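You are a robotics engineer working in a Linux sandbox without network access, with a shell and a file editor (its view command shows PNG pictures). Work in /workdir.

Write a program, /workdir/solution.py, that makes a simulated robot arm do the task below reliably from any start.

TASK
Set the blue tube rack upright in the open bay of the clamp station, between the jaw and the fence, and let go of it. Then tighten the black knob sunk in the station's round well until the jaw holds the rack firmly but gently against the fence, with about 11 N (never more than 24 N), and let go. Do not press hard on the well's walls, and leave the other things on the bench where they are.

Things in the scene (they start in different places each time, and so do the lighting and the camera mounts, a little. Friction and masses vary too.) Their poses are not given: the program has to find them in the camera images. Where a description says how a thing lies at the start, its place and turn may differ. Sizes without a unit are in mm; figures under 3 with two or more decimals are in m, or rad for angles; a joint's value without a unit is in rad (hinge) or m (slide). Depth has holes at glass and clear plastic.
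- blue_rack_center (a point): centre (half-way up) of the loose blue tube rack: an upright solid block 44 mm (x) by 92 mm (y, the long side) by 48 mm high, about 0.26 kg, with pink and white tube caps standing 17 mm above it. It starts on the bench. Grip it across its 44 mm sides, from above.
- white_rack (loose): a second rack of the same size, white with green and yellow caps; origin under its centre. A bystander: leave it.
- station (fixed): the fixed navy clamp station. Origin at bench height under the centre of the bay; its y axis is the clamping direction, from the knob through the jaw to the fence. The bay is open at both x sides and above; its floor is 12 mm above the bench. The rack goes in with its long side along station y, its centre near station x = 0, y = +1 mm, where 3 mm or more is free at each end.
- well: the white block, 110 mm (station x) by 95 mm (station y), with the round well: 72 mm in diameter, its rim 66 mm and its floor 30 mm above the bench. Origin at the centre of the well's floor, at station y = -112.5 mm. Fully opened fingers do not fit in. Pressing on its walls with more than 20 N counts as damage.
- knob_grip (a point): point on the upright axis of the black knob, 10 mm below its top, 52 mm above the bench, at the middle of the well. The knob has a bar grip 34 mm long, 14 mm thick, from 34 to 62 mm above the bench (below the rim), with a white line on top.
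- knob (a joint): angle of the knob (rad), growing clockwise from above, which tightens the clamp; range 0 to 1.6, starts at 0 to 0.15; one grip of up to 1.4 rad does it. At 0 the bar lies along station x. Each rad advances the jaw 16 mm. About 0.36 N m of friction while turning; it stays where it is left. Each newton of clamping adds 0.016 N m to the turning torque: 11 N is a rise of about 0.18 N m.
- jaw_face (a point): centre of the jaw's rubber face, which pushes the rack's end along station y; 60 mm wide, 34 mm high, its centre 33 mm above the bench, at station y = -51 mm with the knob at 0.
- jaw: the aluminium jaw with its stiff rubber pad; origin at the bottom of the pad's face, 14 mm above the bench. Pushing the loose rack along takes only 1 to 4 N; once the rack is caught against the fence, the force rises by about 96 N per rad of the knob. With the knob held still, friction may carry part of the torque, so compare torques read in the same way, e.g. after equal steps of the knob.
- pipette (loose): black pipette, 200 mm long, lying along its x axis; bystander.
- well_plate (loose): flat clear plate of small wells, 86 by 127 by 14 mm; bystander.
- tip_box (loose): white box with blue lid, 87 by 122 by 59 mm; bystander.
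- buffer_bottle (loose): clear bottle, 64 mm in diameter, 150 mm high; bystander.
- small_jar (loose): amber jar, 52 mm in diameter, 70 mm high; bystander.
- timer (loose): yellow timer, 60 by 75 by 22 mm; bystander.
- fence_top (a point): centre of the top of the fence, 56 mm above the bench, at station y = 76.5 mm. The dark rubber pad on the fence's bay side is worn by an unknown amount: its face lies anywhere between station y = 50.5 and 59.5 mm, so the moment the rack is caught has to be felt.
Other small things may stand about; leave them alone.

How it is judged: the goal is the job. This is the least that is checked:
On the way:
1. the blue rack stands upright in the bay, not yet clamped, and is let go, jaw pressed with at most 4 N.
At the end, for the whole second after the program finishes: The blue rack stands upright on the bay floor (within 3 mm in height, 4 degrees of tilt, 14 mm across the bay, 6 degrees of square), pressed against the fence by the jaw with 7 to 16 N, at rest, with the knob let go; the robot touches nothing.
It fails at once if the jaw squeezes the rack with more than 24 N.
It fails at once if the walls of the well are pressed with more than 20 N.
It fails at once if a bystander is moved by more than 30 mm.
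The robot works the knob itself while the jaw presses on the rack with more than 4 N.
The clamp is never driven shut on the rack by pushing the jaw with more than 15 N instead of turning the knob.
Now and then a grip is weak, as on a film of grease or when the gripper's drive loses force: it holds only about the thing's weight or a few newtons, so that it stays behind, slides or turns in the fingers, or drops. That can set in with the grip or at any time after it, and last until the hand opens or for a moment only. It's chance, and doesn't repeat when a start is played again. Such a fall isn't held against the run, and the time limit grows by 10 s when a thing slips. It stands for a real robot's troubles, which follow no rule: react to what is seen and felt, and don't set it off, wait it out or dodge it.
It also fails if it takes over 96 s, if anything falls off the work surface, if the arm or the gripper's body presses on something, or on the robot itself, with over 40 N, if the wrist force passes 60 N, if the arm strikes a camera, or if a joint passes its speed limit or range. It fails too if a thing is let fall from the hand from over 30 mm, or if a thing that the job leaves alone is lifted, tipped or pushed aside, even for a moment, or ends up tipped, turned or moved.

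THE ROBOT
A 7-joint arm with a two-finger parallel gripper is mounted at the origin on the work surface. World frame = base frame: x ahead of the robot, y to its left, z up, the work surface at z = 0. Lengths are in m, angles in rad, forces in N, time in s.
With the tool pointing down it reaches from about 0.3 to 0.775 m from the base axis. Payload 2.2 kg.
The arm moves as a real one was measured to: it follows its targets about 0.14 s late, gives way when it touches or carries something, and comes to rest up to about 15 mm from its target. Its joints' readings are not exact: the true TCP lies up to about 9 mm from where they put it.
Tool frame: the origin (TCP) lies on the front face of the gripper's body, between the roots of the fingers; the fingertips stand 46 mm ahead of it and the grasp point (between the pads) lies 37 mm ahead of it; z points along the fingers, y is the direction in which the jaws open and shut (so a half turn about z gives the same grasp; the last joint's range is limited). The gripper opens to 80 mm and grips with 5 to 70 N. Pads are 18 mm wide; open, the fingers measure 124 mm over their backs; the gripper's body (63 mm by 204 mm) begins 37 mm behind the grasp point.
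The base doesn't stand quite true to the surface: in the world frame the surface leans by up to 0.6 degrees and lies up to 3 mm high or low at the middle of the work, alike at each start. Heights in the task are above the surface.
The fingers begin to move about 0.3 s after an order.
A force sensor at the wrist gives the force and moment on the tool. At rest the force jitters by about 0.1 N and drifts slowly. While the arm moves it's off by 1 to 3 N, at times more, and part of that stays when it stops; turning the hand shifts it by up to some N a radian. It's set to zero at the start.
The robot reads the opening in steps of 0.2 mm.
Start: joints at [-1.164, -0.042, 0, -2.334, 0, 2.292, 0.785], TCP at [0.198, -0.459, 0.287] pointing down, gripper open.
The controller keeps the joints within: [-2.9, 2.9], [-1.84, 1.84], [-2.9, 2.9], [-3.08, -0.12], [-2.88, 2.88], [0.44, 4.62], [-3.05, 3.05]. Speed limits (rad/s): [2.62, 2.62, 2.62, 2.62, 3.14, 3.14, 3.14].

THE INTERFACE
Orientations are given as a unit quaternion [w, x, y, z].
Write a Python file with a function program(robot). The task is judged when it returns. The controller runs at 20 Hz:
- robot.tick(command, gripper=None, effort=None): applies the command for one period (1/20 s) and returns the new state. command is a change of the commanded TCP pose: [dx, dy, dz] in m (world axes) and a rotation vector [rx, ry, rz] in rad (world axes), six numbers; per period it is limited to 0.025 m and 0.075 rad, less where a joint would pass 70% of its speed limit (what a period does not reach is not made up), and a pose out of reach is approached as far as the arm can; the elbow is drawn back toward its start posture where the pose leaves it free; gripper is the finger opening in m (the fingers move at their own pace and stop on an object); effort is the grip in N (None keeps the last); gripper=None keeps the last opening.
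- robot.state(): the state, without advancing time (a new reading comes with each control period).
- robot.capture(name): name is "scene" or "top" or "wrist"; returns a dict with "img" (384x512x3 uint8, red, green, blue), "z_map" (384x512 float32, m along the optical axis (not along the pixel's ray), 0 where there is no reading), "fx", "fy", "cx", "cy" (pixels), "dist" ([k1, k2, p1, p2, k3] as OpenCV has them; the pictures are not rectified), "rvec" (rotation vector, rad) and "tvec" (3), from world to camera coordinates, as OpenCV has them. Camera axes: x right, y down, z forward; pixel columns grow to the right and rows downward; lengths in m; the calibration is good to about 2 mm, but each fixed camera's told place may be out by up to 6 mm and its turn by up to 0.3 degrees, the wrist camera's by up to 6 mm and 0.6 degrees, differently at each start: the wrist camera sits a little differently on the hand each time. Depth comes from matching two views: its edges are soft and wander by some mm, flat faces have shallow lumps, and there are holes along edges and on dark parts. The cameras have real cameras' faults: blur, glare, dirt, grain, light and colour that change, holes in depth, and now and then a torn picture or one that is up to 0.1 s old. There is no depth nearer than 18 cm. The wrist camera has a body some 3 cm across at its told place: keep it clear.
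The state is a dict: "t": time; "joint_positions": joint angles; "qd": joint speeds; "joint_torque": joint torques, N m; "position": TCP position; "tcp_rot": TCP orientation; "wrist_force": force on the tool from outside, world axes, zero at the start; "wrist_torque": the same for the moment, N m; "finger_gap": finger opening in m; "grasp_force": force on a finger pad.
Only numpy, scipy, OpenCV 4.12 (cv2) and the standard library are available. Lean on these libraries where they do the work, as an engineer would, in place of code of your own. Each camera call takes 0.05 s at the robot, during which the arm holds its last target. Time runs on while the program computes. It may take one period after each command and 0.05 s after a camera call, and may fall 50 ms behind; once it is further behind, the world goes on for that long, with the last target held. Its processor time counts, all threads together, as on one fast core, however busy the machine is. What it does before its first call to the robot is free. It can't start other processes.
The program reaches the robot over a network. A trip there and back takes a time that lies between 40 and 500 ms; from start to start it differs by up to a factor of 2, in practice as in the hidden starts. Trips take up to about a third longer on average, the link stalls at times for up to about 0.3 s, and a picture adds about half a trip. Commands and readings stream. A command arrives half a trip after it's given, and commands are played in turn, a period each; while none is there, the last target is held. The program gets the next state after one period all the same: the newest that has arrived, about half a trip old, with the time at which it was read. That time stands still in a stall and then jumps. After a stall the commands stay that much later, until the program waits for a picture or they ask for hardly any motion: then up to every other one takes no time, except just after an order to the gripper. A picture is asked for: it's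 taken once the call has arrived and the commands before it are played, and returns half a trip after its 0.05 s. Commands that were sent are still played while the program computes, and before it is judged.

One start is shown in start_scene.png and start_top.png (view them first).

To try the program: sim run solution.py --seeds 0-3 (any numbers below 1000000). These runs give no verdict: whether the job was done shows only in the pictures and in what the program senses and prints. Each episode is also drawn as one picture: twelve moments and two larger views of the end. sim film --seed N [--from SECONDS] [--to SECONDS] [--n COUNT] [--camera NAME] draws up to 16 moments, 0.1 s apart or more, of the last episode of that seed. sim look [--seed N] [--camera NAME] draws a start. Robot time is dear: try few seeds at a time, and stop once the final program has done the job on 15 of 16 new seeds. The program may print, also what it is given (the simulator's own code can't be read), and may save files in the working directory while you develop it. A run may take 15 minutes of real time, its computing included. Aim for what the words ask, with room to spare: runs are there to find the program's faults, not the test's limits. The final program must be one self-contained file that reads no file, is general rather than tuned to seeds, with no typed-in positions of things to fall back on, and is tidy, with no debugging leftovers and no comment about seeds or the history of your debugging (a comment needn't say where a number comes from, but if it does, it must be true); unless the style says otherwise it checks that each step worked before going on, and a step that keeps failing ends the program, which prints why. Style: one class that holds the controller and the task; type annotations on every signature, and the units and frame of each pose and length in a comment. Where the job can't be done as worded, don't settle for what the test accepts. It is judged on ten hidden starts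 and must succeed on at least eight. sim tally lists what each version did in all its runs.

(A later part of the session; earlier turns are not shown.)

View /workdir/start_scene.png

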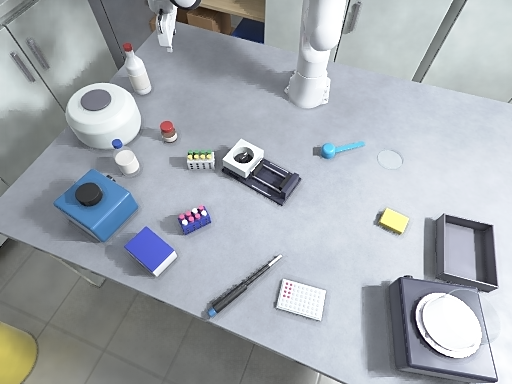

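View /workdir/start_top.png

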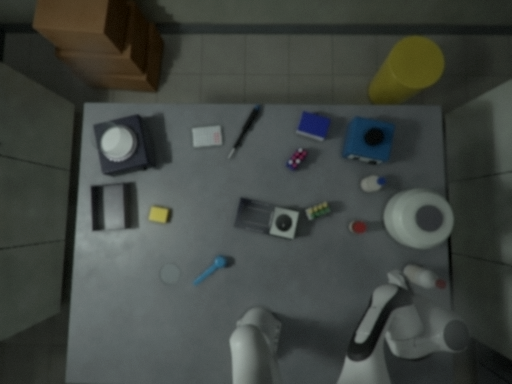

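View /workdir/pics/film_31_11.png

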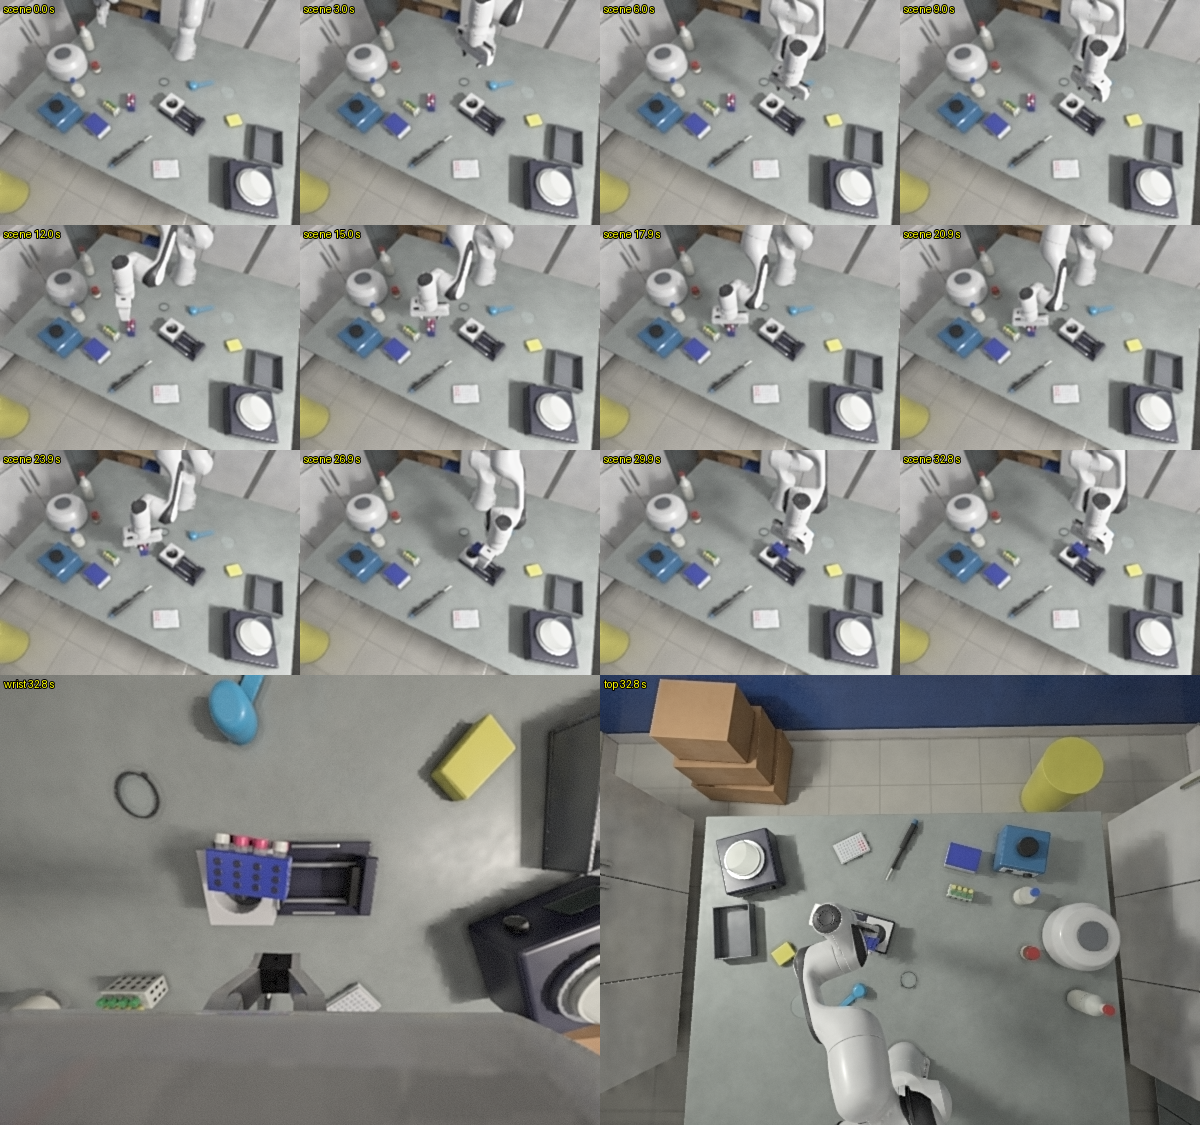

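```bash
cd /workdir; cat -n solution.py | sed -n 1,430p
```

```bash
cd /workdir; cat -n solution.py | sed -n '431,$p'
```

```text
     1	"""Set the blue tube rack in the clamp station's bay and tighten the clamp on it by feel.
     2	
     3	Units: m, rad, s, N and N m throughout.
     4	Frames: "world" is the robot's base frame as the joint readings give it. The station and rack
     5	frames have z up and their origin under the thing's centre (the station's under its bay's centre).
     6	A pose is [x, y, z, tilt_x, tilt_y, yaw] in the world frame: a turn by yaw about z, then a tilt by
     7	the rotation vector (tilt_x, tilt_y, 0). The hand's pose is that of the TCP, with no tilt when the
     8	fingers point straight down and with the jaws closing along its y axis; its yaw is not wrapped.
     9	"""
    10	from collections import deque
    11	from typing import Any, Callable, Optional, Sequence
    12	
    13	import cv2
    14	import numpy as np
    15	from scipy.optimize import least_squares
    16	from scipy.spatial.transform import Rotation
    17	
    18	Array = np.ndarray
    19	Shape = Callable[[Array], Array]  # points (m, the thing's frame) -> one length (m) for each
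    20	
    21	PERIOD = 0.05  # s
    22	ARM_LAG = 0.14  # s
    23	ARM_SAG = 0.005  # m by which the hand hangs below its target when friction bears none of it
    24	FINGERTIP = (0.009, 0.045)  # m, tool frame: x and z of the fingertips' outline, seen from the wrist
    25	FINGERS_DOWN = Rotation.from_euler("x", np.pi)  # tool frame -> the frame of the hand's pose
    26	STEERING = 0.25  # share of the expected pose error that is taken out in each period
    27	WRIST_RANGE = 2.8  # rad, the part of the last joint's range that is used
    28	WORK_AREA = (0.2, -0.5, 0.85, 0.5)  # m, world: least x and y, greatest x and y that are searched
    29	ATTEMPTS = 4
    30	
    31	# Station, m, station frame.
    32	KNOB_Y = -0.1125
    33	BAY_FLOOR = 0.012
    34	JAW_Y = -0.051  # the jaw's face with the knob at 0
    35	PAD_Y = (0.0505, 0.0595)  # the range in which the face of the fence's pad lies
    36	JAW_PITCH = 0.016  # m of jaw travel per rad of the knob, and so N m of torque per N of clamping
    37	CLAMP_STIFFNESS = 96.0  # N per rad of the knob
    38	CLAMP_FORCE = 11.0  # N
    39	SLIDING_FORCE = 1.5  # N of that which the jaw already spends on pushing the loose rack along
    40	CAUGHT_FORCE = 4.7  # N: a rise beyond what pushing the loose rack along can take
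    41	KNOB_END = 1.45  # rad: past this the rack cannot be between the jaw and the fence
    42	
    43	# Rack and knob sizes, m.
    44	RACK_WIDTH, RACK_LENGTH, RACK_HEIGHT, CAP_HEIGHT = 0.044, 0.092, 0.048, 0.065
    45	BAR_WIDTH = 0.014
    46	
    47	# Heights of the TCP, m, above the origin of the thing that is looked at or handled.
    48	VIEW_HEIGHT = 0.26
    49	CARRY_HEIGHT = 0.185
    50	RACK_GRIP_HEIGHT = 0.074
    51	KNOB_GRIP_HEIGHT = 0.093  # only the slim ends of the fingers go below the well's rim
    52	CLEAR_HEIGHT = 0.125  # the fingertips are above the tube caps and the well's rim
    53	
    54	RACK_OPENING, KNOB_OPENING = 0.066, 0.025  # m between the fingers on the way in
    55	RACK_EFFORT, KNOB_EFFORT = 45.0, 70.0  # N
    56	
    57	
    58	class RackClamper:
    59	    """The arm's controller, the perception and the steps of the task."""
    60	
    61	    def __init__(self, robot: Any) -> None:
    62	        self.robot = robot
    63	        self.state = robot.state()
    64	        self.target = np.zeros(6)  # the hand's commanded pose (world)
    65	        self.target = self.hand()
    66	        self.sent: deque = deque([self.target.copy()], maxlen=60)  # the latest targets
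    67	        self.forces: deque = deque([self.state["wrist_force"]], maxlen=6)  # N, world axes
    68	        self.moments: deque = deque([self.state["wrist_torque"]], maxlen=6)  # N m, world axes
    69	        self.lag = 8  # periods from a command until its effect is read
    70	        self.stale = 0  # periods since a new reading came
    71	        # rad: the last joint's angle is this, plus the hand's azimuth, minus the hand's yaw.
    72	        self.wrist_zero = (self.state["joint_positions"][6] + self.target[5]
    73	                           - np.arctan2(self.target[1], self.target[0]))
    74	        self.rays: dict[str, Array] = {}  # per camera: each pixel's ray, camera frame, z = 1
    75	        self.calibration = np.zeros(8)  # of the wrist camera, see true_place
    76	        self.station = np.zeros(6)  # pose (world)
    77	        self.pad_y = PAD_Y[0]  # m, station frame
    78	        self.knob_angle = 0.0  # rad, clockwise
    79	        self.knob_yaw = 0.0  # rad, world: the hand's yaw that is square to the bar at angle 0
    80	        self.knob_gap = BAR_WIDTH  # m between the fingers when they hold the bar firmly
    81	        self.torque_zero = 0.0  # N m read about the knob's axis with the fingers free
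    82	        self.turning: list[tuple[float, float]] = []  # knob angle (rad) and torque (N m)
    83	        self.loose_torque: Optional[float] = None  # N m just before the rack was caught
    84	        self.caught_angle = 0.0  # rad, the knob's angle when that was felt
    85	
    86	    # ------------------------------------------------------------------ poses and shapes
    87	
    88	    @staticmethod
    89	    def rotation(pose: Array) -> Rotation:
    90	        """The rotation from a pose's frame to the world frame."""
    91	        return Rotation.from_rotvec([pose[3], pose[4], 0.0]) * Rotation.from_rotvec([0, 0, pose[5]])
    92	
    93	    @classmethod
    94	    def offset(cls, pose: Array, shift: Sequence[float], turn: float = 0.0) -> Array:
    95	        """The pose (world) moved by shift (m, its own frame) and turned about its z (rad)."""
    96	        return np.r_[pose[:3] + cls.rotation(pose).apply(shift), pose[3:5], pose[5] + turn]
    97	
    98	    @classmethod
    99	    def local(cls, points: Array, pose: Array) -> Array:
   100	        """Points (m, world) in the frame of the pose."""
   101	        return (points - pose[:3]) @ cls.rotation(pose).as_matrix()
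   102	
   103	    @staticmethod
   104	    def wrap(angle: float, period: float = 2 * np.pi) -> float:
   105	        """The angle (rad) brought to within half a period of zero."""
   106	        return (angle + period / 2) % period - period / 2
   107	
   108	    @staticmethod
   109	    def solid(*outside: Array) -> Array:
   110	        """Signed distance (m) from a solid, given the distances outside its square-set faces."""
   111	        stack = np.array(outside)
   112	        return np.linalg.norm(np.maximum(stack, 0), axis=0) + np.minimum(stack.max(axis=0), 0)
   113	
   114	    @classmethod
   115	    def station_distance(cls, points: Array) -> Array:
   116	        """Signed distance (m) of points (station frame) from the well's block and the fence."""
   117	        x, y, z = points.T
   118	        block = cls.solid(abs(x) - 0.055, abs(y - KNOB_Y) - 0.0475, z - 0.066)
   119	        well = cls.solid(np.hypot(x, y - KNOB_Y) - 0.036, 0.030 - z)
   120	        fence = cls.solid(abs(x) - 0.045, abs(y - 0.0765) - 0.009, z - 0.056)
   121	        return np.minimum(np.maximum(block, -well), fence)
   122	
   123	    @staticmethod
   124	    def station_height(points: Array) -> Array:
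   125	        """Height (m) of the station over x, y (station frame); NaN away from it."""
   126	        x, y = points.T[:2]
   127	        height = np.full(len(x), np.nan)
   128	        for half_width, start, end, top in (
   129	                (0.075, -0.180, 0.105, 0.0), (0.065, -0.165, 0.090, BAY_FLOOR),
   130	                (0.035, -0.065, JAW_Y, 0.050), (0.030, 0.055, 0.068, 0.050),
   131	                (0.045, 0.068, 0.085, 0.056), (0.055, -0.160, -0.065, 0.066)):
   132	            height[(abs(x) < half_width) & (y > start) & (y < end)] = top
   133	        height[np.hypot(x, y - KNOB_Y) < 0.036] = 0.034
   134	        return height
   135	
   136	    @staticmethod
   137	    def cap_distance(points: Array) -> Array:
   138	        """Signed distance (m) of x, y (rack frame) from the rim of the nearest tube cap."""
   139	        x, y = points.T[:2]
   140	        return np.hypot(abs(x) - 0.0105, abs(abs(y) - 0.0213) - 0.0107) - 0.008
   141	
   142	    @classmethod
   143	    def rack_distance(cls, points: Array) -> Array:
   144	        """Signed distance (m) of points (rack frame) from the rack with its caps."""
   145	        x, y, z = points.T
   146	        block = cls.solid(abs(x) - RACK_WIDTH / 2, abs(y) - RACK_LENGTH / 2, z - RACK_HEIGHT)
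   147	        return np.minimum(block, cls.solid(cls.cap_distance(points), z - CAP_HEIGHT))
   148	
   149	    @classmethod
   150	    def rack_height(cls, points: Array) -> Array:
   151	        """Height (m) of the rack over x, y (rack frame); NaN away from it."""
   152	        x, y = points.T[:2]
   153	        outside = np.maximum(abs(x) - RACK_WIDTH / 2, abs(y) - RACK_LENGTH / 2)
   154	        return np.select([cls.cap_distance(points) < 0, outside < 0, outside < 0.005],
   155	                         [CAP_HEIGHT, RACK_HEIGHT, 0.015], np.nan)
   156	
   157	    @classmethod
   158	    def bar_distance(cls, points: Array) -> Array:
   159	        """Signed distance (m) of points (knob frame, z from the bench) from the knob's bar."""
   160	        x, y, z = points.T
   161	        return cls.solid(abs(x) - 0.017, abs(y) - BAR_WIDTH / 2, z - 0.062)
   162	
   163	    # ------------------------------------------------------------------ arm control
   164	
   165	    def hand(self) -> Array:
   166	        """The hand's measured pose (world), with its yaw in the same turn as the target's."""
   167	        turn = Rotation.from_quat(np.roll(self.state["tcp_rot"], -1)) * FINGERS_DOWN
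   168	        _, _, z, w = turn.as_quat()
   169	        yaw = self.target[5] + self.wrap(2 * np.arctan2(z, w) - self.target[5])
   170	        tilt = (turn * Rotation.from_rotvec([0, 0, -yaw])).as_rotvec()
   171	        return np.r_[self.state["position"], tilt[:2], yaw]
   172	
   173	    def step(self, gripper: Optional[float] = None, effort: Optional[float] = None) -> None:
   174	        """Command the target for one period; gripper in m, effort in N."""
   175	        last, time = self.sent[-1], self.state["t"]
   176	        turn = (self.rotation(self.target) * self.rotation(last).inv()).as_rotvec()
   177	        self.state = self.robot.tick(np.r_[self.target[:3] - last[:3], turn], gripper, effort)
   178	        self.sent.append(self.target.copy())
   179	        self.stale = 0 if self.state["t"] > time else self.stale + 1
   180	        if not self.stale:
   181	            self.forces.append(self.state["wrist_force"])
   182	            self.moments.append(self.state["wrist_torque"])
   183	
   184	    def wait(self, periods: int) -> None:
   185	        """Hold the target until that many new readings have come."""
   186	        while periods > 0:
   187	            self.step()
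   188	            periods -= not self.stale
   189	
   190	    def picture(self, name: str) -> dict:
   191	        """A camera's picture. It comes only when all earlier commands have been played."""
   192	        picture = self.robot.capture(name)
   193	        self.state = self.robot.state()
   194	        self.sent = deque([self.sent[-1]], maxlen=self.sent.maxlen)
   195	        return picture
   196	
   197	    def rest(self) -> None:
   198	        """Hold the target until the commands under way have been played and the hand is still."""
   199	        self.picture("wrist")
   200	        self.wait(4)
   201	        for _ in range(20):
   202	            pose = self.hand()
   203	            self.wait(1)
   204	            change = abs(self.hand() - pose)
   205	            if change[:3].max() < 2e-4 and change[3:].max() < 5e-4:
   206	                break
   207	
   208	    def force(self, count: int = 6) -> float:
   209	        """The upward wrist force (N), averaged over the latest readings."""
   210	        return float(np.mean(list(self.forces)[-count:], axis=0)[2])
   211	
   212	    def glide(self, pose: Array, speed: float = 0.3) -> None:
   213	        """Send the hand smoothly to a pose (world) at a mean speed (m/s), without waiting."""
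   214	        start = self.target.copy()
   215	        seconds = max(np.linalg.norm(pose[:3] - start[:3]) / speed,
   216	                      np.linalg.norm(pose[3:] - start[3:]) / 0.95, 0.6)
   217	        for share in np.linspace(0, 1, int(seconds / PERIOD) + 2)[1:]:
   218	            self.target = start + share * share * (3 - 2 * share) * (pose - start)
   219	            self.step()
   220	
   221	    def travel(self, pose: Array, speed: float, gate: float = -np.inf,
   222	               free: Optional[float] = None) -> bool:
   223	        """Steer the hand along a pose's z axis onto that pose (world), at up to speed (m/s).
   224	
   225	        The joints stick, so the hand is steered while it moves, on its measured pose plus the
   226	        commands still under way. It creeps until it is in line when it nears the gate (m before
   227	        the pose). Given free, the upward force (N) read without contact, it stops on a contact.
   228	        Returns whether it did.
   229	        """
   230	        axis = self.rotation(pose).apply([0, 0, 1])
   231	        axis *= np.sign(axis @ (pose - self.hand())[:3])
   232	        distance = axis @ (pose - self.hand())[:3]
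   233	        pace = 0.0  # m/s
   234	        for _ in range(round((distance / speed + 7) / PERIOD)):
   235	            error = pose - self.hand()
   236	            left = axis @ error[:3]
   237	            if left < 0.001:
   238	                return False
   239	            in_line = (np.linalg.norm(error[:3] - left * axis) < 0.0011
   240	                       and abs(error[3:]).max() < 0.008)
   241	            error -= self.target - self.sent[max(-len(self.sent), -self.lag - self.stale)]
   242	            ahead = axis @ error[:3]
   243	            pace = min(pace + 0.01, speed, 0.004 + 2.5 * ahead) if ahead > 0 else 0.0
   244	            if not in_line and gate - 0.004 < ahead < gate + 0.01:
   245	                pace = min(pace, 0.005)
   246	            self.target += STEERING * (error - np.r_[ahead * axis, 0, 0, 0])
   247	            self.target[:3] += pace * PERIOD * axis
   248	            self.step()
   249	            if free is not None and self.force(2) - free > 2.5:
   250	                self.rest()
   251	                if self.force(4) - free > 2.0:
   252	                    return True
   253	        raise RuntimeError("the arm does not reach its goal")
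   254	
   255	    def line_up(self, pose: Array, speed: float = 0.3) -> None:
   256	        """Glide at speed (m/s) to rest above a pose (world), ready to travel down onto it.
   257	
   258	        The last stretch runs outward and down, the way the shoulder and the elbow turn in the
   259	        descent, so that their stiction is taken up before it matters.
   260	        """
   261	        height = self.local(pose[:3], self.station)[2]
   262	        above = self.offset(pose, [0, 0, max(CARRY_HEIGHT - 0.025 - height, 0.06)])
   263	        inward = -0.03 * pose[:2] / np.linalg.norm(pose[:2])  # m, world
   264	        self.glide(above + np.r_[inward, 0.03, 0, 0, 0], speed)
   265	        self.glide(above, 0.06)
   266	        self.rest()
   267	
   268	    def rise(self, height: float) -> None:
   269	        """Raise the hand straight up to a height (m) above the station's foot."""
   270	        climb = height - self.local(self.target[:3], self.station)[2]
   271	        if climb > 0:
   272	            self.glide(self.offset(self.target, [0, 0, climb]), 0.1)
   273	
   274	    def grip(self, opening: float, effort: float) -> None:
   275	        """Order an opening (m) and an effort (N), and wait until the fingers have stopped.
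   276	
   277	        The target is brought to the hand, so that the arm neither leans on the thing nor springs.
   278	        """
   279	        self.target = self.offset(self.hand(), [0, 0, ARM_SAG])
   280	        before = self.state["finger_gap"]
   281	        self.step(opening, effort)
   282	        for _ in range(self.lag + 16):
   283	            self.wait(1)
   284	            if abs(self.state["finger_gap"] - before) > 0.002:
   285	                break
   286	        gaps = []
   287	        while len(gaps) < 4 or (np.ptp(gaps[-4:]) > 3e-4 and len(gaps) < 40):
   288	            self.wait(1)
   289	            gaps.append(self.state["finger_gap"])
   290	
   291	    def holds(self, width: float, effort: float) -> bool:
   292	        """Whether the fingers press on a thing of the width (m) with about the effort (N)."""
   293	        return (abs(self.state["finger_gap"] - width) < 0.003
   294	                and self.state["grasp_force"] > 0.5 * effort)
   295	
   296	    def half_turns(self, pose: Array, sweep: float = 0.0) -> list[Array]:
   297	        """The hand poses (world) that equal this one but for half turns, nearest first.
   298	
   299	        Only those are given from which the last joint can still turn clockwise by sweep (rad).
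   300	        """
   301	        poses = []
   302	        for yaw in self.wrap(pose[5], np.pi) + np.pi * np.arange(-2, 3):
   303	            wrist = self.wrist_zero + np.arctan2(pose[1], pose[0]) - yaw
   304	            if -WRIST_RANGE < wrist < WRIST_RANGE - sweep:
   305	                poses.append(np.r_[pose[:5], yaw])
   306	        return sorted(poses, key=lambda option: abs(option[5] - self.target[5]))
   307	
   308	    # ------------------------------------------------------------------ perception
   309	
   310	    def capture(self, name: str) -> tuple[Array, Array, Array]:
   311	        """A camera's points (m, world), their colours, and its told place (4x4, to world)."""
   312	        picture = self.picture(name)
   313	        depth = picture["z_map"]
   314	        if name not in self.rays:
   315	            rows, columns = np.indices(depth.shape, dtype=np.float32)
   316	            lens = np.array([[picture["fx"], 0, picture["cx"]], [0, picture["fy"], picture["cy"]],
   317	                             [0, 0, 1]])
   318	            flat = cv2.undistortPointsIter(
   319	                np.dstack([columns, rows]).reshape(-1, 1, 2), lens, np.asarray(picture["dist"]),
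   320	                None, None, (cv2.TERM_CRITERIA_COUNT, 15, 0))
   321	            self.rays[name] = np.dstack([flat.reshape(*depth.shape, 2), np.ones_like(depth)])
   322	        told = self.told_place(picture)
   323	        place = self.true_place(told, self.calibration) if name == "wrist" else told
   324	        seen = depth > 0
   325	        points = (self.rays[name][seen] * depth[seen, None]) @ place[:3, :3].T + place[:3, 3]
   326	        return points, picture["img"][seen], told
   327	
   328	    @staticmethod
   329	    def matrix(motion: Array) -> Array:
   330	        """The 4x4 matrix of a shift (m) and a rotation vector (rad)."""
   331	        matrix = np.eye(4)
   332	        matrix[:3, :3], matrix[:3, 3] = Rotation.from_rotvec(motion[3:]).as_matrix(), motion[:3]
   333	        return matrix
   334	
   335	    @classmethod
   336	    def told_place(cls, picture: dict) -> Array:
   337	        """The place (4x4, camera to world) that a picture gives for its camera."""
   338	        return np.linalg.inv(cls.matrix(np.append(picture["tvec"], picture["rvec"])))
   339	
   340	    @classmethod
   341	    def true_place(cls, told: Array, calibration: Array) -> Array:
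   342	        """The wrist camera's place (4x4, to world), corrected by a calibration.
   343	
   344	        Its first six terms are the mount's error (m and rad, camera frame). The last two are the
   345	        sideways drift (m per m, radial and tangential) that the joints' errors give the camera as
   346	        it rises from the height at which it is when the hand grips.
   347	        """
   348	        place = told @ cls.matrix(calibration[:6])
   349	        x, y, z = told[:3, 3]
   350	        place[:2, 3] += np.array([[x, -y], [y, x]]) @ calibration[6:] / np.hypot(x, y) * (z - 0.13)
   351	        return place
   352	
   353	    @staticmethod
   354	    def bench_plane(points: Array) -> Array:
   355	        """The bench as z = a x + b y + c (m, world), fitted to the points that lie on it."""
   356	        low = points[abs(points[:, 2]) < 0.03][::7]
   357	        if len(low) < 500:
   358	            raise RuntimeError("the bench is not in view")
   359	        terms = np.c_[low[:, :2], np.ones(len(low))]
   360	        near = np.ones(len(low), bool)
   361	        for band in (0.012, 0.008, 0.005, 0.004, 0.003, 0.003):  # m
   362	            plane = np.linalg.lstsq(terms[near], low[near, 2], rcond=None)[0]
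   363	            near = abs(terms @ plane - low[:, 2]) < band
   364	        return plane
   365	
   366	    @staticmethod
   367	    def flatten(points: Array, plane: Array) -> Array:
   368	        """The points (m, world) with z replaced by the height above the plane."""
   369	        return np.c_[points[:, :2], points[:, 2] - points[:, :2] @ plane[:2] - plane[2]]
   370	
   371	    @staticmethod
   372	    def on_plane(place: Array, plane: Array) -> Array:
   373	        """The pose (world) of a thing that stands on the plane at x, y (m) and yaw (rad)."""
   374	        x, y, yaw = place
   375	        return np.array([x, y, plane @ [x, y, 1], plane[1], -plane[0], yaw])
   376	
   377	    @staticmethod
   378	    def grid(points: Array, values: Array, area: Sequence[float], cell: float, blur: float) -> Array:
   379	        """The values summed over square cells (m) of an area (m, world), blurred (m)."""
   380	        shape = (round((area[2] - area[0]) / cell), round((area[3] - area[1]) / cell))
   381	        index = np.floor((points[:, :2] - area[:2]) / cell).astype(int)
   382	        inside = ((index >= 0) & (index < shape)).all(axis=1)
   383	        sums = np.bincount(np.ravel_multi_index(index[inside].T, shape), values[inside],
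   384	                           shape[0] * shape[1])
   385	        return cv2.GaussianBlur(sums.reshape(shape).astype(np.float32), (0, 0), blur / cell)
   386	
   387	    def match(self, points: Array, height: Shape, radius: float, area: Sequence[float],
   388	              cell: float, yaws: Array, reach: float = np.inf) -> tuple[Array, float]:
   389	        """Where a height template of the radius (m) best fits flattened points in the area.
   390	
   391	        Gives x, y (m, world) and yaw, at most reach (m) from the area's middle, and the rms
   392	        misfit (m).
   393	        """
   394	        counts = self.grid(points, np.ones(len(points)), area, cell, 0.7 * cell)
   395	        heights = self.grid(points, np.clip(points[:, 2], 0, 0.1), area, cell, 0.7 * cell)
   396	        heights /= counts + 1e-4
   397	        seen = (counts > 0.05).astype(np.float32)
   398	        size = round(radius / cell)
   399	        cells = np.c_[(np.indices((2 * size + 1,) * 2).reshape(2, -1).T - size) * cell,
   400	                      np.zeros((2 * size + 1) ** 2)]
   401	        centres = (np.moveaxis(np.indices(heights.shape), 0, -1) + 0.5) * cell + area[:2]
   402	        far = np.linalg.norm(centres - centres.mean(axis=(0, 1)), axis=-1) > reach
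   403	        best, least = np.zeros(3), np.inf
   404	        for yaw in yaws:
   405	            template = height(self.local(cells, np.r_[np.zeros(5), yaw])).reshape(2 * size + 1, -1)
   406	            mask = np.isfinite(template).astype(np.float32)
   407	            template = np.nan_to_num(template).astype(np.float32)
   408	            # A cell without depth counts as one that is off by 20 mm.
   409	            cost = (cv2.filter2D(seen * heights ** 2 + (1 - seen) * 0.02 ** 2, -1, mask)
   410	                    - 2 * cv2.filter2D(seen * heights, -1, template)
   411	                    + cv2.filter2D(seen, -1, template ** 2)) / mask.sum()
   412	            cost[far] = np.inf
   413	            if cost.min() < least:
   414	                least = cost.min()
   415	                best = np.r_[centres[np.unravel_index(cost.argmin(), cost.shape)], yaw]
   416	        return best, float(np.sqrt(max(least, 0)))
   417	
   418	    def fit(self, points: Array, distance: Shape, pose: Array, free: list[int],
   419	            lowest: float) -> tuple[Array, int]:
   420	        """Refine the free terms of a pose (world) so that the shape meets the points (m, world).
   421	
   422	        Points below lowest (m, the thing's frame) are left out. Also gives how many lie on it.
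   423	        """
   424	        pose = pose.copy()
   425	        inner = self.local(points, pose)
   426	        points = points[inner[:, 2] > lowest - 0.01]
   427	
   428	        def misfit(terms: Array, chosen: Array) -> Array:
   429	            pose[free] = terms
   430	            return distance(self.local(chosen, pose))
```

```text
   431	
   432	        for band in (0.008, 0.003):  # m
   433	            inner = self.local(points, pose)
   434	            chosen = points[(abs(distance(inner)) < band) & (inner[:, 2] > lowest)]
   435	            if len(chosen) < 50:
   436	                return pose, 0
   437	            pose[free] = least_squares(
   438	                lambda terms: 1000 * misfit(terms, chosen[::len(chosen) // 2500 + 1]), pose[free],
   439	                loss="cauchy", x_scale=np.array([0.001] * 3 + [0.02] * 3)[free], max_nfev=20,
   440	                ftol=1e-4).x
   441	        return pose, int((abs(misfit(pose[free], chosen)) < 0.0015).sum())
   442	
   443	    @staticmethod
   444	    def rack_colours(colours: Array) -> tuple[Array, Array]:
   445	        """Which colours (RGB) are the pink of the rack's caps, and which the blue of its block."""
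   446	        red, green, blue = colours.astype(np.float32).T
   447	        total = red + green + blue + 20
   448	        pink = (red - green > 0.06 * total) & (blue - green > 0.015 * total) & (red > 0.9 * blue)
   449	        return pink, blue - np.maximum(red, green) > 0.08 * total
   450	
   451	    def spot_rack(self, points: Array, colours: Array) -> Optional[Array]:
   452	        """x, y (m, world) at which raised pink and blue meet among flattened points, if any."""
   453	        raised = (points[:, 2] > 0.02) & (points[:, 2] < 0.16)
   454	        cell = 0.005  # m
   455	        total = self.grid(points, np.ones(len(points)), WORK_AREA, cell, 0.02) + 0.1
   456	        pink, blue = (self.grid(points[raised], mask, WORK_AREA, cell, 0.02)
   457	                      for mask in self.rack_colours(colours[raised]))
   458	        score = np.sqrt(pink * blue) / total
   459	        if score.max() < 0.06:
   460	            return None
   461	        return (np.array(np.unravel_index(score.argmax(), score.shape)) + 0.5) * cell + WORK_AREA[:2]
   462	
   463	    def overview(self) -> tuple[Array, Array]:
   464	        """Flattened points (m, world) of the work area from the fixed cameras, and their colours."""
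   465	        clouds, paints = [], []
   466	        for name in ("scene", "top"):
   467	            points, colours, _ = self.capture(name)
   468	            inside = ((points[:, :2] > WORK_AREA[:2]) & (points[:, :2] < WORK_AREA[2:])).all(axis=1)
   469	            clouds.append(self.flatten(points[inside], self.bench_plane(points[inside])))
   470	            paints.append(colours[inside])
   471	        return np.vstack(clouds), np.vstack(paints)
   472	
   473	    def measure_camera_height(self) -> Array:
   474	        """The wrist camera's error along the fingers, as a shift (m, camera frame).
   475	
   476	        The open fingers are too near to have depth, so the gap they leave in it shows their tips.
   477	        """
   478	        picture = self.picture("wrist")
   479	        camera = self.told_place(picture) @ self.matrix(self.calibration[:6])
   480	        to_tool = Rotation.from_quat(np.roll(self.state["tcp_rot"], -1)).inv()
   481	        turn = to_tool.as_matrix() @ camera[:3, :3]
   482	        eye = to_tool.apply(camera[:3, 3] - self.state["position"])  # m, tool frame
   483	        rays = self.rays["wrist"].reshape(-1, 3) @ turn.T
   484	        _, y, z = (eye + rays * ((FINGERTIP[0] - eye[0]) / np.minimum(rays[:, :1], -1e-6))).T
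   485	        blind = picture["z_map"].ravel() == 0
   486	        tips = []
   487	        for side in (-1, 1):
   488	            strip = ((abs(side * y - self.state["finger_gap"] / 2 - 0.008) < 0.005)
   489	                     & (abs(z - FINGERTIP[1]) < 0.01))
   490	            tips.append(np.quantile(z[strip], blind[strip].mean()))
   491	        print("DBG tips", np.round(tips, 4))
   492	        # A hole in the depth behind a finger can only make it look longer.
   493	        return turn[2] * np.clip(FINGERTIP[1] - min(tips), -0.007, 0.007)
   494	
   495	    def measure_station(self) -> tuple[Array, Array, Array]:
   496	        """The station's pose (world) in a wrist picture, the points on it, and the camera's place."""
   497	        self.rest()
   498	        for _ in range(ATTEMPTS):
   499	            points, _, camera = self.capture("wrist")
   500	            plane = self.bench_plane(points)
   501	            x, y = self.station[:2]
   502	            points = points[np.hypot(points[:, 0] - x, points[:, 1] - y) < 0.22]
   503	            place, _ = self.match(self.flatten(points, plane), self.station_height, 0.2,
   504	                                  (x - 0.24, y - 0.24, x + 0.24, y + 0.24), 0.004,
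   505	                                  self.station[5] + np.arange(-3, 4) * 0.04, reach=0.035)
   506	            pose, _ = self.fit(points, self.station_distance, self.on_plane(place, plane),
   507	                               [0, 1, 5], 0.036)
   508	            pose, count = self.fit(points, self.station_distance,
   509	                                   self.on_plane(pose[[0, 1, 5]], plane), [0, 1, 5], 0.036)
   510	            if count > 2000:
   511	                return pose, points, camera
   512	        raise RuntimeError("the wrist camera cannot make out the station")
   513	
   514	    def measure_knob(self, station: Array, points: Array) -> float:
   515	        """The knob's angle (rad) from points (m, world) on a station at that pose; NaN if unseen."""
   516	        knob = self.offset(station, [0, KNOB_Y, 0])
   517	        inner = self.local(points, knob)
   518	        on_bar = (np.hypot(inner[:, 0], inner[:, 1]) < 0.024) & (inner[:, 2] > 0.04)
   519	        top = inner[on_bar & (inner[:, 2] > 0.058), :2]
   520	        if len(top) < 60:
   521	            return np.nan
   522	        x, y = np.linalg.eigh(np.cov(top.T))[1][:, -1]
   523	        bar, _ = self.fit(points[on_bar], self.bar_distance,
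   524	                          self.offset(knob, [0, 0, 0], np.arctan2(y, x)), [0, 1, 5], 0.04)
   525	        return 0.8 + self.wrap(station[5] - bar[5] - 0.8, np.pi)
   526	
   527	    def pad_face(self, station: Array, points: Array) -> Array:
   528	        """y (m, station frame) of those points (m, world) that lie on the face of the fence's pad."""
   529	        x, y, z = self.local(points, station).T
   530	        return y[(abs(x) < 0.022) & (y > 0.044) & (y < 0.066) & (z > 0.02) & (z < 0.044)]
   531	
   532	    def measure_rack(self) -> Optional[Array]:
   533	        """The rack's pose (world) from the wrist camera; None if it is not seen standing."""
   534	        for _ in range(2):
   535	            points, colours, _ = self.capture("wrist")
   536	            plane = self.bench_plane(points)
   537	            flat = self.flatten(points, plane)
   538	            spot = self.spot_rack(flat, colours)
   539	            if spot is None:
   540	                continue
   541	            near = np.linalg.norm(points[:, :2] - spot, axis=1) < 0.1
   542	            points, flat = points[near], flat[near]
   543	            pink, _ = self.rack_colours(colours[near])
   544	            caps = flat[pink & (np.linalg.norm(flat[:, :2] - spot, axis=1) < 0.06)]
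   545	            if len(caps) < 100:
   546	                continue
   547	            foot = np.percentile(caps[:, 2], 65) - CAP_HEIGHT  # m above the bench
   548	            x, y = caps[:, :2].mean(axis=0)
   549	            place, _ = self.match(flat - [0, 0, foot], self.rack_height, 0.058,
   550	                                  (x - 0.08, y - 0.08, x + 0.08, y + 0.08), 0.002,
   551	                                  np.arange(0, np.pi, 0.1), reach=0.025)
   552	            pose = self.offset(self.on_plane(place, plane), [0, 0, foot])
   553	            for _ in range(2):
   554	                pose, count = self.fit(points, self.rack_distance, pose, list(range(6)), 0.02)
   555	            on_caps = abs(self.rack_distance(self.local(points[pink], pose))) < 0.002
   556	            lean = np.linalg.norm(pose[3:5] - self.station[3:5])  # rad
   557	            if count > 1200 and on_caps.sum() > 0.7 * len(caps) and lean < 0.6:
   558	                if lean < 0.03:
   559	                    pose[3:5] = self.station[3:5]
   560	                return pose
   561	        return None
   562	
   563	    def caps_in_hand(self) -> Array:
   564	        """Where the wrist camera shows the held rack's pink caps: their mean pixel, or NaN."""
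   565	        image = self.picture("wrist")["img"]
   566	        pink, _ = self.rack_colours(cv2.blur(image, (5, 5)).reshape(-1, 3))
   567	        blobs = cv2.morphologyEx(pink.reshape(image.shape[:2]).astype(np.uint8), cv2.MORPH_OPEN,
   568	                                 np.ones((15, 15), np.uint8))
   569	        return np.argwhere(blobs).mean(axis=0) if blobs.any() else np.full(2, np.nan)
   570	
   571	    # ------------------------------------------------------------------ the task
   572	
   573	    def survey(self) -> Array:
   574	        """Find the station roughly with the fixed cameras; gives the rack's x, y (m, world)."""
   575	        for _ in range(ATTEMPTS):
   576	            points, colours = self.overview()
   577	            place, misfit = self.match(points, self.station_height, 0.2, WORK_AREA, 0.005,
   578	                                       np.arange(-np.pi, np.pi, 0.1))
   579	            spot = self.spot_rack(points, colours)
   580	            if misfit < 0.018 and spot is not None:
   581	                self.station = self.on_plane(place, np.zeros(3))
   582	                return spot
   583	        raise RuntimeError("the fixed cameras do not show the station and the blue rack")
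   584	
   585	    def time_link(self) -> None:
   586	        """Estimate the loop's lag from the time a picture takes: 0.05 s and one and a half trips."""
   587	        times = []
   588	        for _ in range(3):
   589	            self.picture("wrist")
   590	            times.append(self.state["t"])
   591	        trip = max(np.diff(times).min() - PERIOD, 0.04) / 1.5
   592	        self.lag = round((1.3 * trip + ARM_LAG) / PERIOD) + 4
   593	
   594	    def station_view(self) -> Array:
   595	        """The hand pose (world) from which the wrist camera sees the whole station."""
   596	        return self.offset(self.station, [0, -0.04, VIEW_HEIGHT])
   597	
   598	    def calibrate(self) -> None:
   599	        """Measure the station and calibrate the wrist camera, from two heights and two sides."""
   600	        near, *others = self.half_turns(self.station_view())
   601	        opposite = others[0] if others else self.offset(near, [0, 0, 0], np.pi / 2)
   602	        sightings, angles, faces = [], [], []
   603	        for view in (self.offset(near, [0, 0, 0.13]), near, opposite):
   604	            self.glide(view)
   605	            pose, points, camera = self.measure_station()
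   606	            angles.append(self.measure_knob(pose, points))
   607	            faces.extend(self.pad_face(pose, points))
   608	            seen = self.matrix(np.r_[pose[:3], self.rotation(pose).as_rotvec()])
   609	            sightings.append((camera, np.linalg.inv(camera) @ seen))
   610	        if np.isnan(angles).all():
   611	            raise RuntimeError("the knob is not to be seen in its well")
   612	        self.knob_angle = max(float(np.nanmedian(angles)), 0.0)
   613	        if len(faces) > 60:
   614	            self.pad_y = float(np.clip(np.median(faces), *PAD_Y))
   615	
   616	        marks = np.array([[x, y, 0.04, 1] for x in (-0.1, 0.1) for y in (-0.14, 0.06)])  # m, station
   617	        spread = np.array([0.004] * 3 + [0.006] * 3 + [0.01] * 2)  # how far each term may be out
   618	
   619	        def placed(calibration: Array) -> Array:
   620	            return np.array([self.true_place(told, calibration) @ seen for told, seen in sightings])
   621	
   622	        def misfit(calibration: Array) -> Array:
   623	            poses = placed(calibration)
   624	            return np.r_[((poses - poses.mean(axis=0)) @ marks.T).ravel() / 0.0005,
   625	                         calibration / spread]
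   626	
   627	        result = least_squares(misfit, np.zeros(8), x_scale=spread)
   628	        if abs(result.fun).max() > 10:
   629	            raise RuntimeError("the views of the station do not agree")
   630	        self.calibration = result.x
   631	        self.calibration[:3] += self.measure_camera_height()
   632	        station = placed(self.calibration).mean(axis=0)
   633	        self.station = np.r_[station[:3, 3], -station[1, 2], station[0, 2],
   634	                             np.arctan2(station[1, 0], station[0, 0])]
   635	        print("DBG cal", abs(result.fun).max().round(2), np.round(self.calibration * 1e3, 1), "angles", np.round(angles, 3), "pad", round(self.pad_y, 4), len(faces), "lag", self.lag, "z", round(1e3*(self.station[2]+.02*(self.station[0]-.55)-.003*self.station[1]),1))
   636	
   637	    def find_rack(self, spot: Optional[Array]) -> Array:
   638	        """The rack's pose (world), looked for at x, y (m, world) or else with the fixed cameras."""
   639	        for _ in range(ATTEMPTS):
   640	            if spot is None:
   641	                spot = self.spot_rack(*self.overview())
   642	            if spot is not None:
   643	                view = self.offset(self.station, [*self.local(np.r_[spot, 0], self.station)[:2],
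   644	                                                  VIEW_HEIGHT])
   645	                view[5] = np.clip(self.target[5], -1.0, 2.0)
   646	                self.glide(view)
   647	                self.rest()
   648	                rack = self.measure_rack()
   649	                if rack is not None:
   650	                    return rack
   651	            spot = None
   652	        raise RuntimeError("the blue rack is not to be seen standing on its foot")
   653	
   654	    def pick(self, rack: Array, strict: bool) -> Optional[Array]:
   655	        """Grip the rack at its pose (world) and try the grip with a short lift.
   656	
   657	        Gives the rack's foot (m, hand frame), or None with the hand open and clear if it failed.
   658	        If strict, feeling its weight is not enough where the rack is seen to slide in the fingers.
   659	        """
   660	        grasp = self.half_turns(self.offset(rack, [0, 0, RACK_GRIP_HEIGHT], np.pi / 2))[0]
   661	        self.step(RACK_OPENING, RACK_EFFORT)
   662	        self.line_up(grasp)
   663	        empty = self.force()
   664	        if self.travel(grasp, 0.05, CLEAR_HEIGHT - RACK_GRIP_HEIGHT - 0.01, empty):
   665	            print("the fingers met something on the way down to the rack")
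   666	            self.rise(CARRY_HEIGHT)
   667	            return None
   668	        self.grip(0.0, RACK_EFFORT)
   669	        grasp = self.hand()
   670	        foot = self.local(rack[:3], grasp)
   671	        if self.holds(RACK_WIDTH, RACK_EFFORT):
   672	            caps = self.caps_in_hand()
   673	            self.travel(self.offset(grasp, [0, 0, 0.012]), 0.04)
   674	            self.wait(4)
   675	            steady = any(np.linalg.norm(self.caps_in_hand() - caps) < 6 for _ in range(2))  # pixels
   676	            borne = empty - self.force() > 1.2 and (not strict or np.isnan(caps).any())
   677	            print("DBG lift", np.round(foot, 4), "weight", round(empty - self.force(), 2), caps.round(1), steady)
   678	            if self.holds(RACK_WIDTH, RACK_EFFORT) and (steady or borne):
   679	                return foot * [1, 0, 1]  # the closing fingers centre the rack between them
   680	            self.travel(grasp, 0.03, free=empty)
   681	        print("the grip on the rack does not hold")
   682	        self.let_go()
   683	        return None
   684	
   685	    def let_go(self) -> None:
   686	        """Open the fingers, unless they have shut on nothing, and lift them clear of the rack."""
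   687	        if self.state["finger_gap"] > RACK_WIDTH - 0.012:
   688	            self.grip(RACK_OPENING, RACK_EFFORT)
   689	        self.rise(CARRY_HEIGHT)
   690	
   691	    def carry(self, spot: Array, foot: Array) -> Array:
   692	        """Carry the rack over a spot (pose, world); gives the hand pose that stands it there.
   693	
   694	        foot is the rack's foot (m, hand frame).
   695	        """
   696	        seat = self.offset(self.half_turns(self.offset(spot, [0, 0, 0], np.pi / 2))[0], -foot)
   697	        self.rise(CARRY_HEIGHT)
   698	        self.line_up(seat, 0.2)
   699	        return seat
   700	
   701	    def set_down(self, seat: Array) -> Optional[Array]:
   702	        """Lower the rack until it is borne, or lost, with the hand near the seat (pose, world).
   703	
   704	        If it is stopped well above, gives the point of contact (m, x in the hand frame), else None.
   705	        """
   706	        if self.state["finger_gap"] < RACK_WIDTH - 0.012:
   707	            print("the rack fell from the hand")
   708	            return None
   709	        self.wait(3)
   710	        hanging, moment = self.force(), np.mean(self.moments, axis=0)
   711	        if not self.travel(self.offset(seat, [0, 0, 0.003]), 0.04, 0.041, hanging):
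   712	            self.travel(self.offset(seat, [0, 0, -0.008]), 0.012, free=hanging)
   713	        print("DBG down", np.round(self.local(self.hand()[:3], seat), 4), round(self.force(4) - hanging, 1))
   714	        if self.local(self.hand()[:3], seat)[2] < 0.027:
   715	            return None
   716	        if self.state["finger_gap"] < RACK_WIDTH - 0.012:
   717	            print("the rack fell from the hand")
   718	            return None
   719	        moment = self.rotation(seat).inv().apply(self.moments[-1] - moment)
   720	        return -moment[1] / (self.force(2) - hanging)
   721	
   722	    def place(self, origin: Array, foot: Array) -> None:
   723	        """Set the held rack in the bay, or else back at its origin (pose, world), and let go.
   724	
   725	        foot is the rack's foot (m, hand frame).
   726	        """
   727	        middle = (JAW_Y + JAW_PITCH * self.knob_angle + self.pad_y) / 2  # m, station y
   728	        print("DBG middle", round(middle, 4))
   729	        seat = self.carry(self.offset(self.station, [0, middle, BAY_FLOOR]), foot)
   730	        for _ in range(3):
   731	            contact = self.set_down(seat)
   732	            if contact is None:
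   733	                break
   734	            print("the rack's end caught on the jaw or the fence")
   735	            seat = self.offset(seat, [-0.003 * np.sign(contact), 0, 0])
   736	            self.rise(CARRY_HEIGHT)
   737	            self.line_up(seat, 0.2)
   738	        else:
   739	            if self.set_down(self.carry(origin, foot)) is not None:
   740	                raise RuntimeError("the rack goes neither into the bay nor back on the bench")
   741	        self.let_go()
   742	
   743	    def inspect(self) -> tuple[Optional[Array], bool]:
   744	        """Look at the station: the rack's pose (world), if seen, and whether it is in the bay."""
   745	        self.glide(np.r_[self.station_view()[:5], self.knob_yaw])
   746	        self.rest()
   747	        rack = self.measure_rack()
   748	        if rack is None:
   749	            return None, False
   750	        x, y, z = self.local(rack[:3], self.station)
   751	        print("DBG rack in station", np.round([x, y, z], 4), np.round(rack[3:5] - self.station[3:5], 3), round(self.wrap(rack[5] - self.station[5], np.pi), 3), round(self.state["t"], 1))
   752	        return rack, bool(abs(x) < 0.007 and abs(y) < 0.018 and abs(z - BAY_FLOOR) < 0.003
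   753	                          and np.linalg.norm(rack[3:5] - self.station[3:5]) < 0.06
   754	                          and abs(self.wrap(rack[5] - self.station[5], np.pi)) < 0.08)
   755	
   756	    def load_rack(self, spot: Optional[Array]) -> None:
   757	        """Bring the rack, first seen at x, y (m, world), into the bay."""
   758	        for attempt in range(ATTEMPTS):
   759	            rack = self.find_rack(spot)
   760	            spot = rack[:2]
   761	            foot = self.pick(rack, strict=attempt < 2)
   762	            if foot is None:
   763	                continue
   764	            self.place(rack, foot)
   765	            self.knob_yaw = self.half_turns(self.offset(self.station, [0, KNOB_Y, 0]), KNOB_END)[0][5]
   766	            rack, seated = self.inspect()
   767	            if seated:
   768	                return
   769	            print("the rack is not seated in the bay")
   770	            spot = None if rack is None else rack[:2]
   771	        raise RuntimeError("the rack could not be set in the bay")
   772	
   773	    def knob_pose(self, height: float) -> Array:
   774	        """The hand pose (world) square to the knob's bar, at a height (m) above the bench."""
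   775	        return np.r_[self.offset(self.station, [0, KNOB_Y, height])[:5],
   776	                     self.knob_yaw - self.knob_angle]
   777	
   778	    def torque(self, count: int) -> float:
   779	        """The clockwise torque (N m) on the knob, averaged over the latest readings."""
   780	        moment = np.mean(list(self.moments)[-count:], axis=0)
   781	        return float(self.rotation(self.station).inv().apply(moment)[2]) - self.torque_zero
   782	
   783	    def enter_well(self) -> None:
   784	        """Bring the part-opened fingers down on both sides of the knob's bar."""
   785	        self.step(KNOB_OPENING, KNOB_EFFORT)
   786	        for _ in range(ATTEMPTS):
   787	            self.line_up(self.knob_pose(KNOB_GRIP_HEIGHT))
   788	            if not self.travel(self.knob_pose(KNOB_GRIP_HEIGHT), 0.04,
   789	                               CLEAR_HEIGHT - KNOB_GRIP_HEIGHT - 0.01, self.force()):
   790	                self.wait(4)
   791	                self.torque_zero += self.torque(6)
   792	                return
   793	            print("the fingers met something on the way into the well")
   794	            self.rise(CARRY_HEIGHT)
   795	            self.glide(np.r_[self.station_view()[:5], self.knob_yaw])
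   796	            self.station, points, _ = self.measure_station()
   797	            self.knob_angle = np.nan_to_num(self.measure_knob(self.station, points),
   798	                                            nan=self.knob_angle)
   799	        raise RuntimeError("the fingers do not go into the well")
   800	
   801	    def knob_held(self) -> bool:
   802	        """Whether the fingers are firmly shut on the bar; if so, note the knob's angle."""
   803	        held = self.holds(BAR_WIDTH, KNOB_EFFORT) and self.state["finger_gap"] < self.knob_gap + 7e-4
   804	        if held:
   805	            self.knob_gap = min(self.knob_gap, self.state["finger_gap"])
   806	            self.knob_angle = self.knob_yaw - self.hand()[5]
   807	        return held
   808	
   809	    def turn(self, angle: float) -> None:
   810	        """Turn the target clockwise by the angle (rad), at up to 0.2 rad/s, and come to rest."""
   811	        count = int(abs(angle) / (0.2 * PERIOD)) + 1
   812	        for _ in range(count):
   813	            self.target[5] -= angle / count
   814	            self.step()
   815	        self.rest()
   816	
   817	    def loose_level(self) -> float:
   818	        """The turning torque (N m) a little way back, before any rise now begun; NaN if unknown."""
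   819	        earlier = np.array([pair for pair in self.turning if pair[0] < self.knob_angle - 0.08])
   820	        if len(earlier) < 8:
   821	            return np.nan
   822	        angles, torques = earlier.T
   823	        return float(np.median(torques[angles > angles.max() - 0.16]))
   824	
   825	    def turn_until_caught(self) -> bool:
   826	        """Turn the knob until its torque rises above the loose level; False if the grip slips."""
   827	        # rad: where the rack should be caught. It only sets where the turning slows down.
   828	        expected = (self.pad_y - RACK_LENGTH - JAW_Y) / JAW_PITCH
   829	        wound_up = self.knob_angle + 0.02  # rad: before this the torque is still building up
   830	        slipping = 0
   831	        while self.loose_torque is None:
   832	            ordered = self.knob_yaw - self.target[5]  # rad
   833	            if ordered > KNOB_END + 0.1:
   834	                raise RuntimeError("the jaw does not catch the rack")
   835	            self.target[5] -= (0.2 if ordered < expected - 0.15 else 0.06) * PERIOD
   836	            self.wait(1)
   837	            slipping = 0 if self.knob_held() else slipping + 1
   838	            if slipping >= 2:
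   839	                return False
   840	            if not slipping and self.knob_angle > wound_up:
   841	                self.turning.append((self.knob_angle, self.torque(1)))
   842	            level = self.loose_level()
   843	            if self.torque(3) - level > CAUGHT_FORCE * JAW_PITCH:
   844	                self.loose_torque = level
   845	                self.rest()
   846	        return True
   847	
   848	    def turn_to_force(self) -> bool:
   849	        """Turn the knob until the clamp has its force, by small steps at the end.
   850	
   851	        Gives False if the grip slips.
   852	        """
   853	        for _ in range(40):
   854	            if self.loose_torque is None:
   855	                if not self.turn_until_caught():
   856	                    return False
   857	                self.caught_angle = self.knob_angle
   858	            self.wait(4)
   859	            if not self.knob_held():
   860	                return False
   861	            force = SLIDING_FORCE + (self.torque(6) - self.loose_torque) / JAW_PITCH  # N
   862	            print("DBG force", round(force, 2), round(self.knob_angle, 3), round(self.state["t"], 1))
   863	            if force > CLAMP_FORCE + 3.5:
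   864	                self.turn(-0.16)
   865	            elif force > CLAMP_FORCE - 0.6:
   866	                print(f"clamped with about {force:.1f} N")
   867	                return True
   868	            elif self.knob_angle > self.caught_angle + 0.09:
   869	                print("the torque stopped rising: the rack was not caught yet")
   870	                self.loose_torque = None
   871	            else:
   872	                self.turn(min((CLAMP_FORCE - force) / CLAMP_STIFFNESS, 0.022))
   873	        raise RuntimeError("the clamping force does not come right")
   874	
   875	    def tighten(self) -> None:
   876	        """Grip the knob, tighten the clamp, gripping afresh if the knob slips, and let go."""
   877	        self.enter_well()
   878	        for _ in range(ATTEMPTS):
   879	            self.grip(0.0, KNOB_EFFORT)
   880	            print("DBG knob grip", self.state["finger_gap"], np.round(self.local(self.hand()[:3], self.knob_pose(KNOB_GRIP_HEIGHT)), 4), round(self.torque(3), 2))
   881	            if self.knob_held() and self.turn_to_force():
   882	                break
   883	            print("the grip on the knob does not hold")
   884	            self.turn(self.knob_angle - (self.knob_yaw - self.target[5]))
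   885	            self.grip(KNOB_OPENING, KNOB_EFFORT)
   886	        else:
   887	            raise RuntimeError("the knob keeps slipping in the fingers")
   888	        self.grip(KNOB_OPENING, KNOB_EFFORT)
   889	        self.travel(self.offset(self.hand(), [0, 0, CLEAR_HEIGHT - KNOB_GRIP_HEIGHT]), 0.05)
   890	        self.rise(CARRY_HEIGHT)
   891	
   892	    def run(self) -> None:
   893	        """Do the whole task."""
   894	        self.time_link()
   895	        spot = self.survey()
   896	        self.calibrate()
   897	        self.load_rack(spot)
   898	        self.tighten()
   899	        rack, seated = self.inspect()
   900	        if not seated:
   901	            raise RuntimeError("the clamped rack is not seen seated in the bay")
   902	        gap = self.pad_y - self.local(rack[:3], self.station)[1] - RACK_LENGTH / 2  # m
   903	        if gap > 0.003:
   904	            raise RuntimeError("the rack does not stand against the fence")
   905	        print("done: the rack is clamped against the fence")
   906	
   907	
   908	def program(robot: Any) -> None:
   909	    """Entry point."""
   910	    try:
   911	        RackClamper(robot).run()
   912	    except RuntimeError as error:
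   913	        print(f"stopped: {error}")
```

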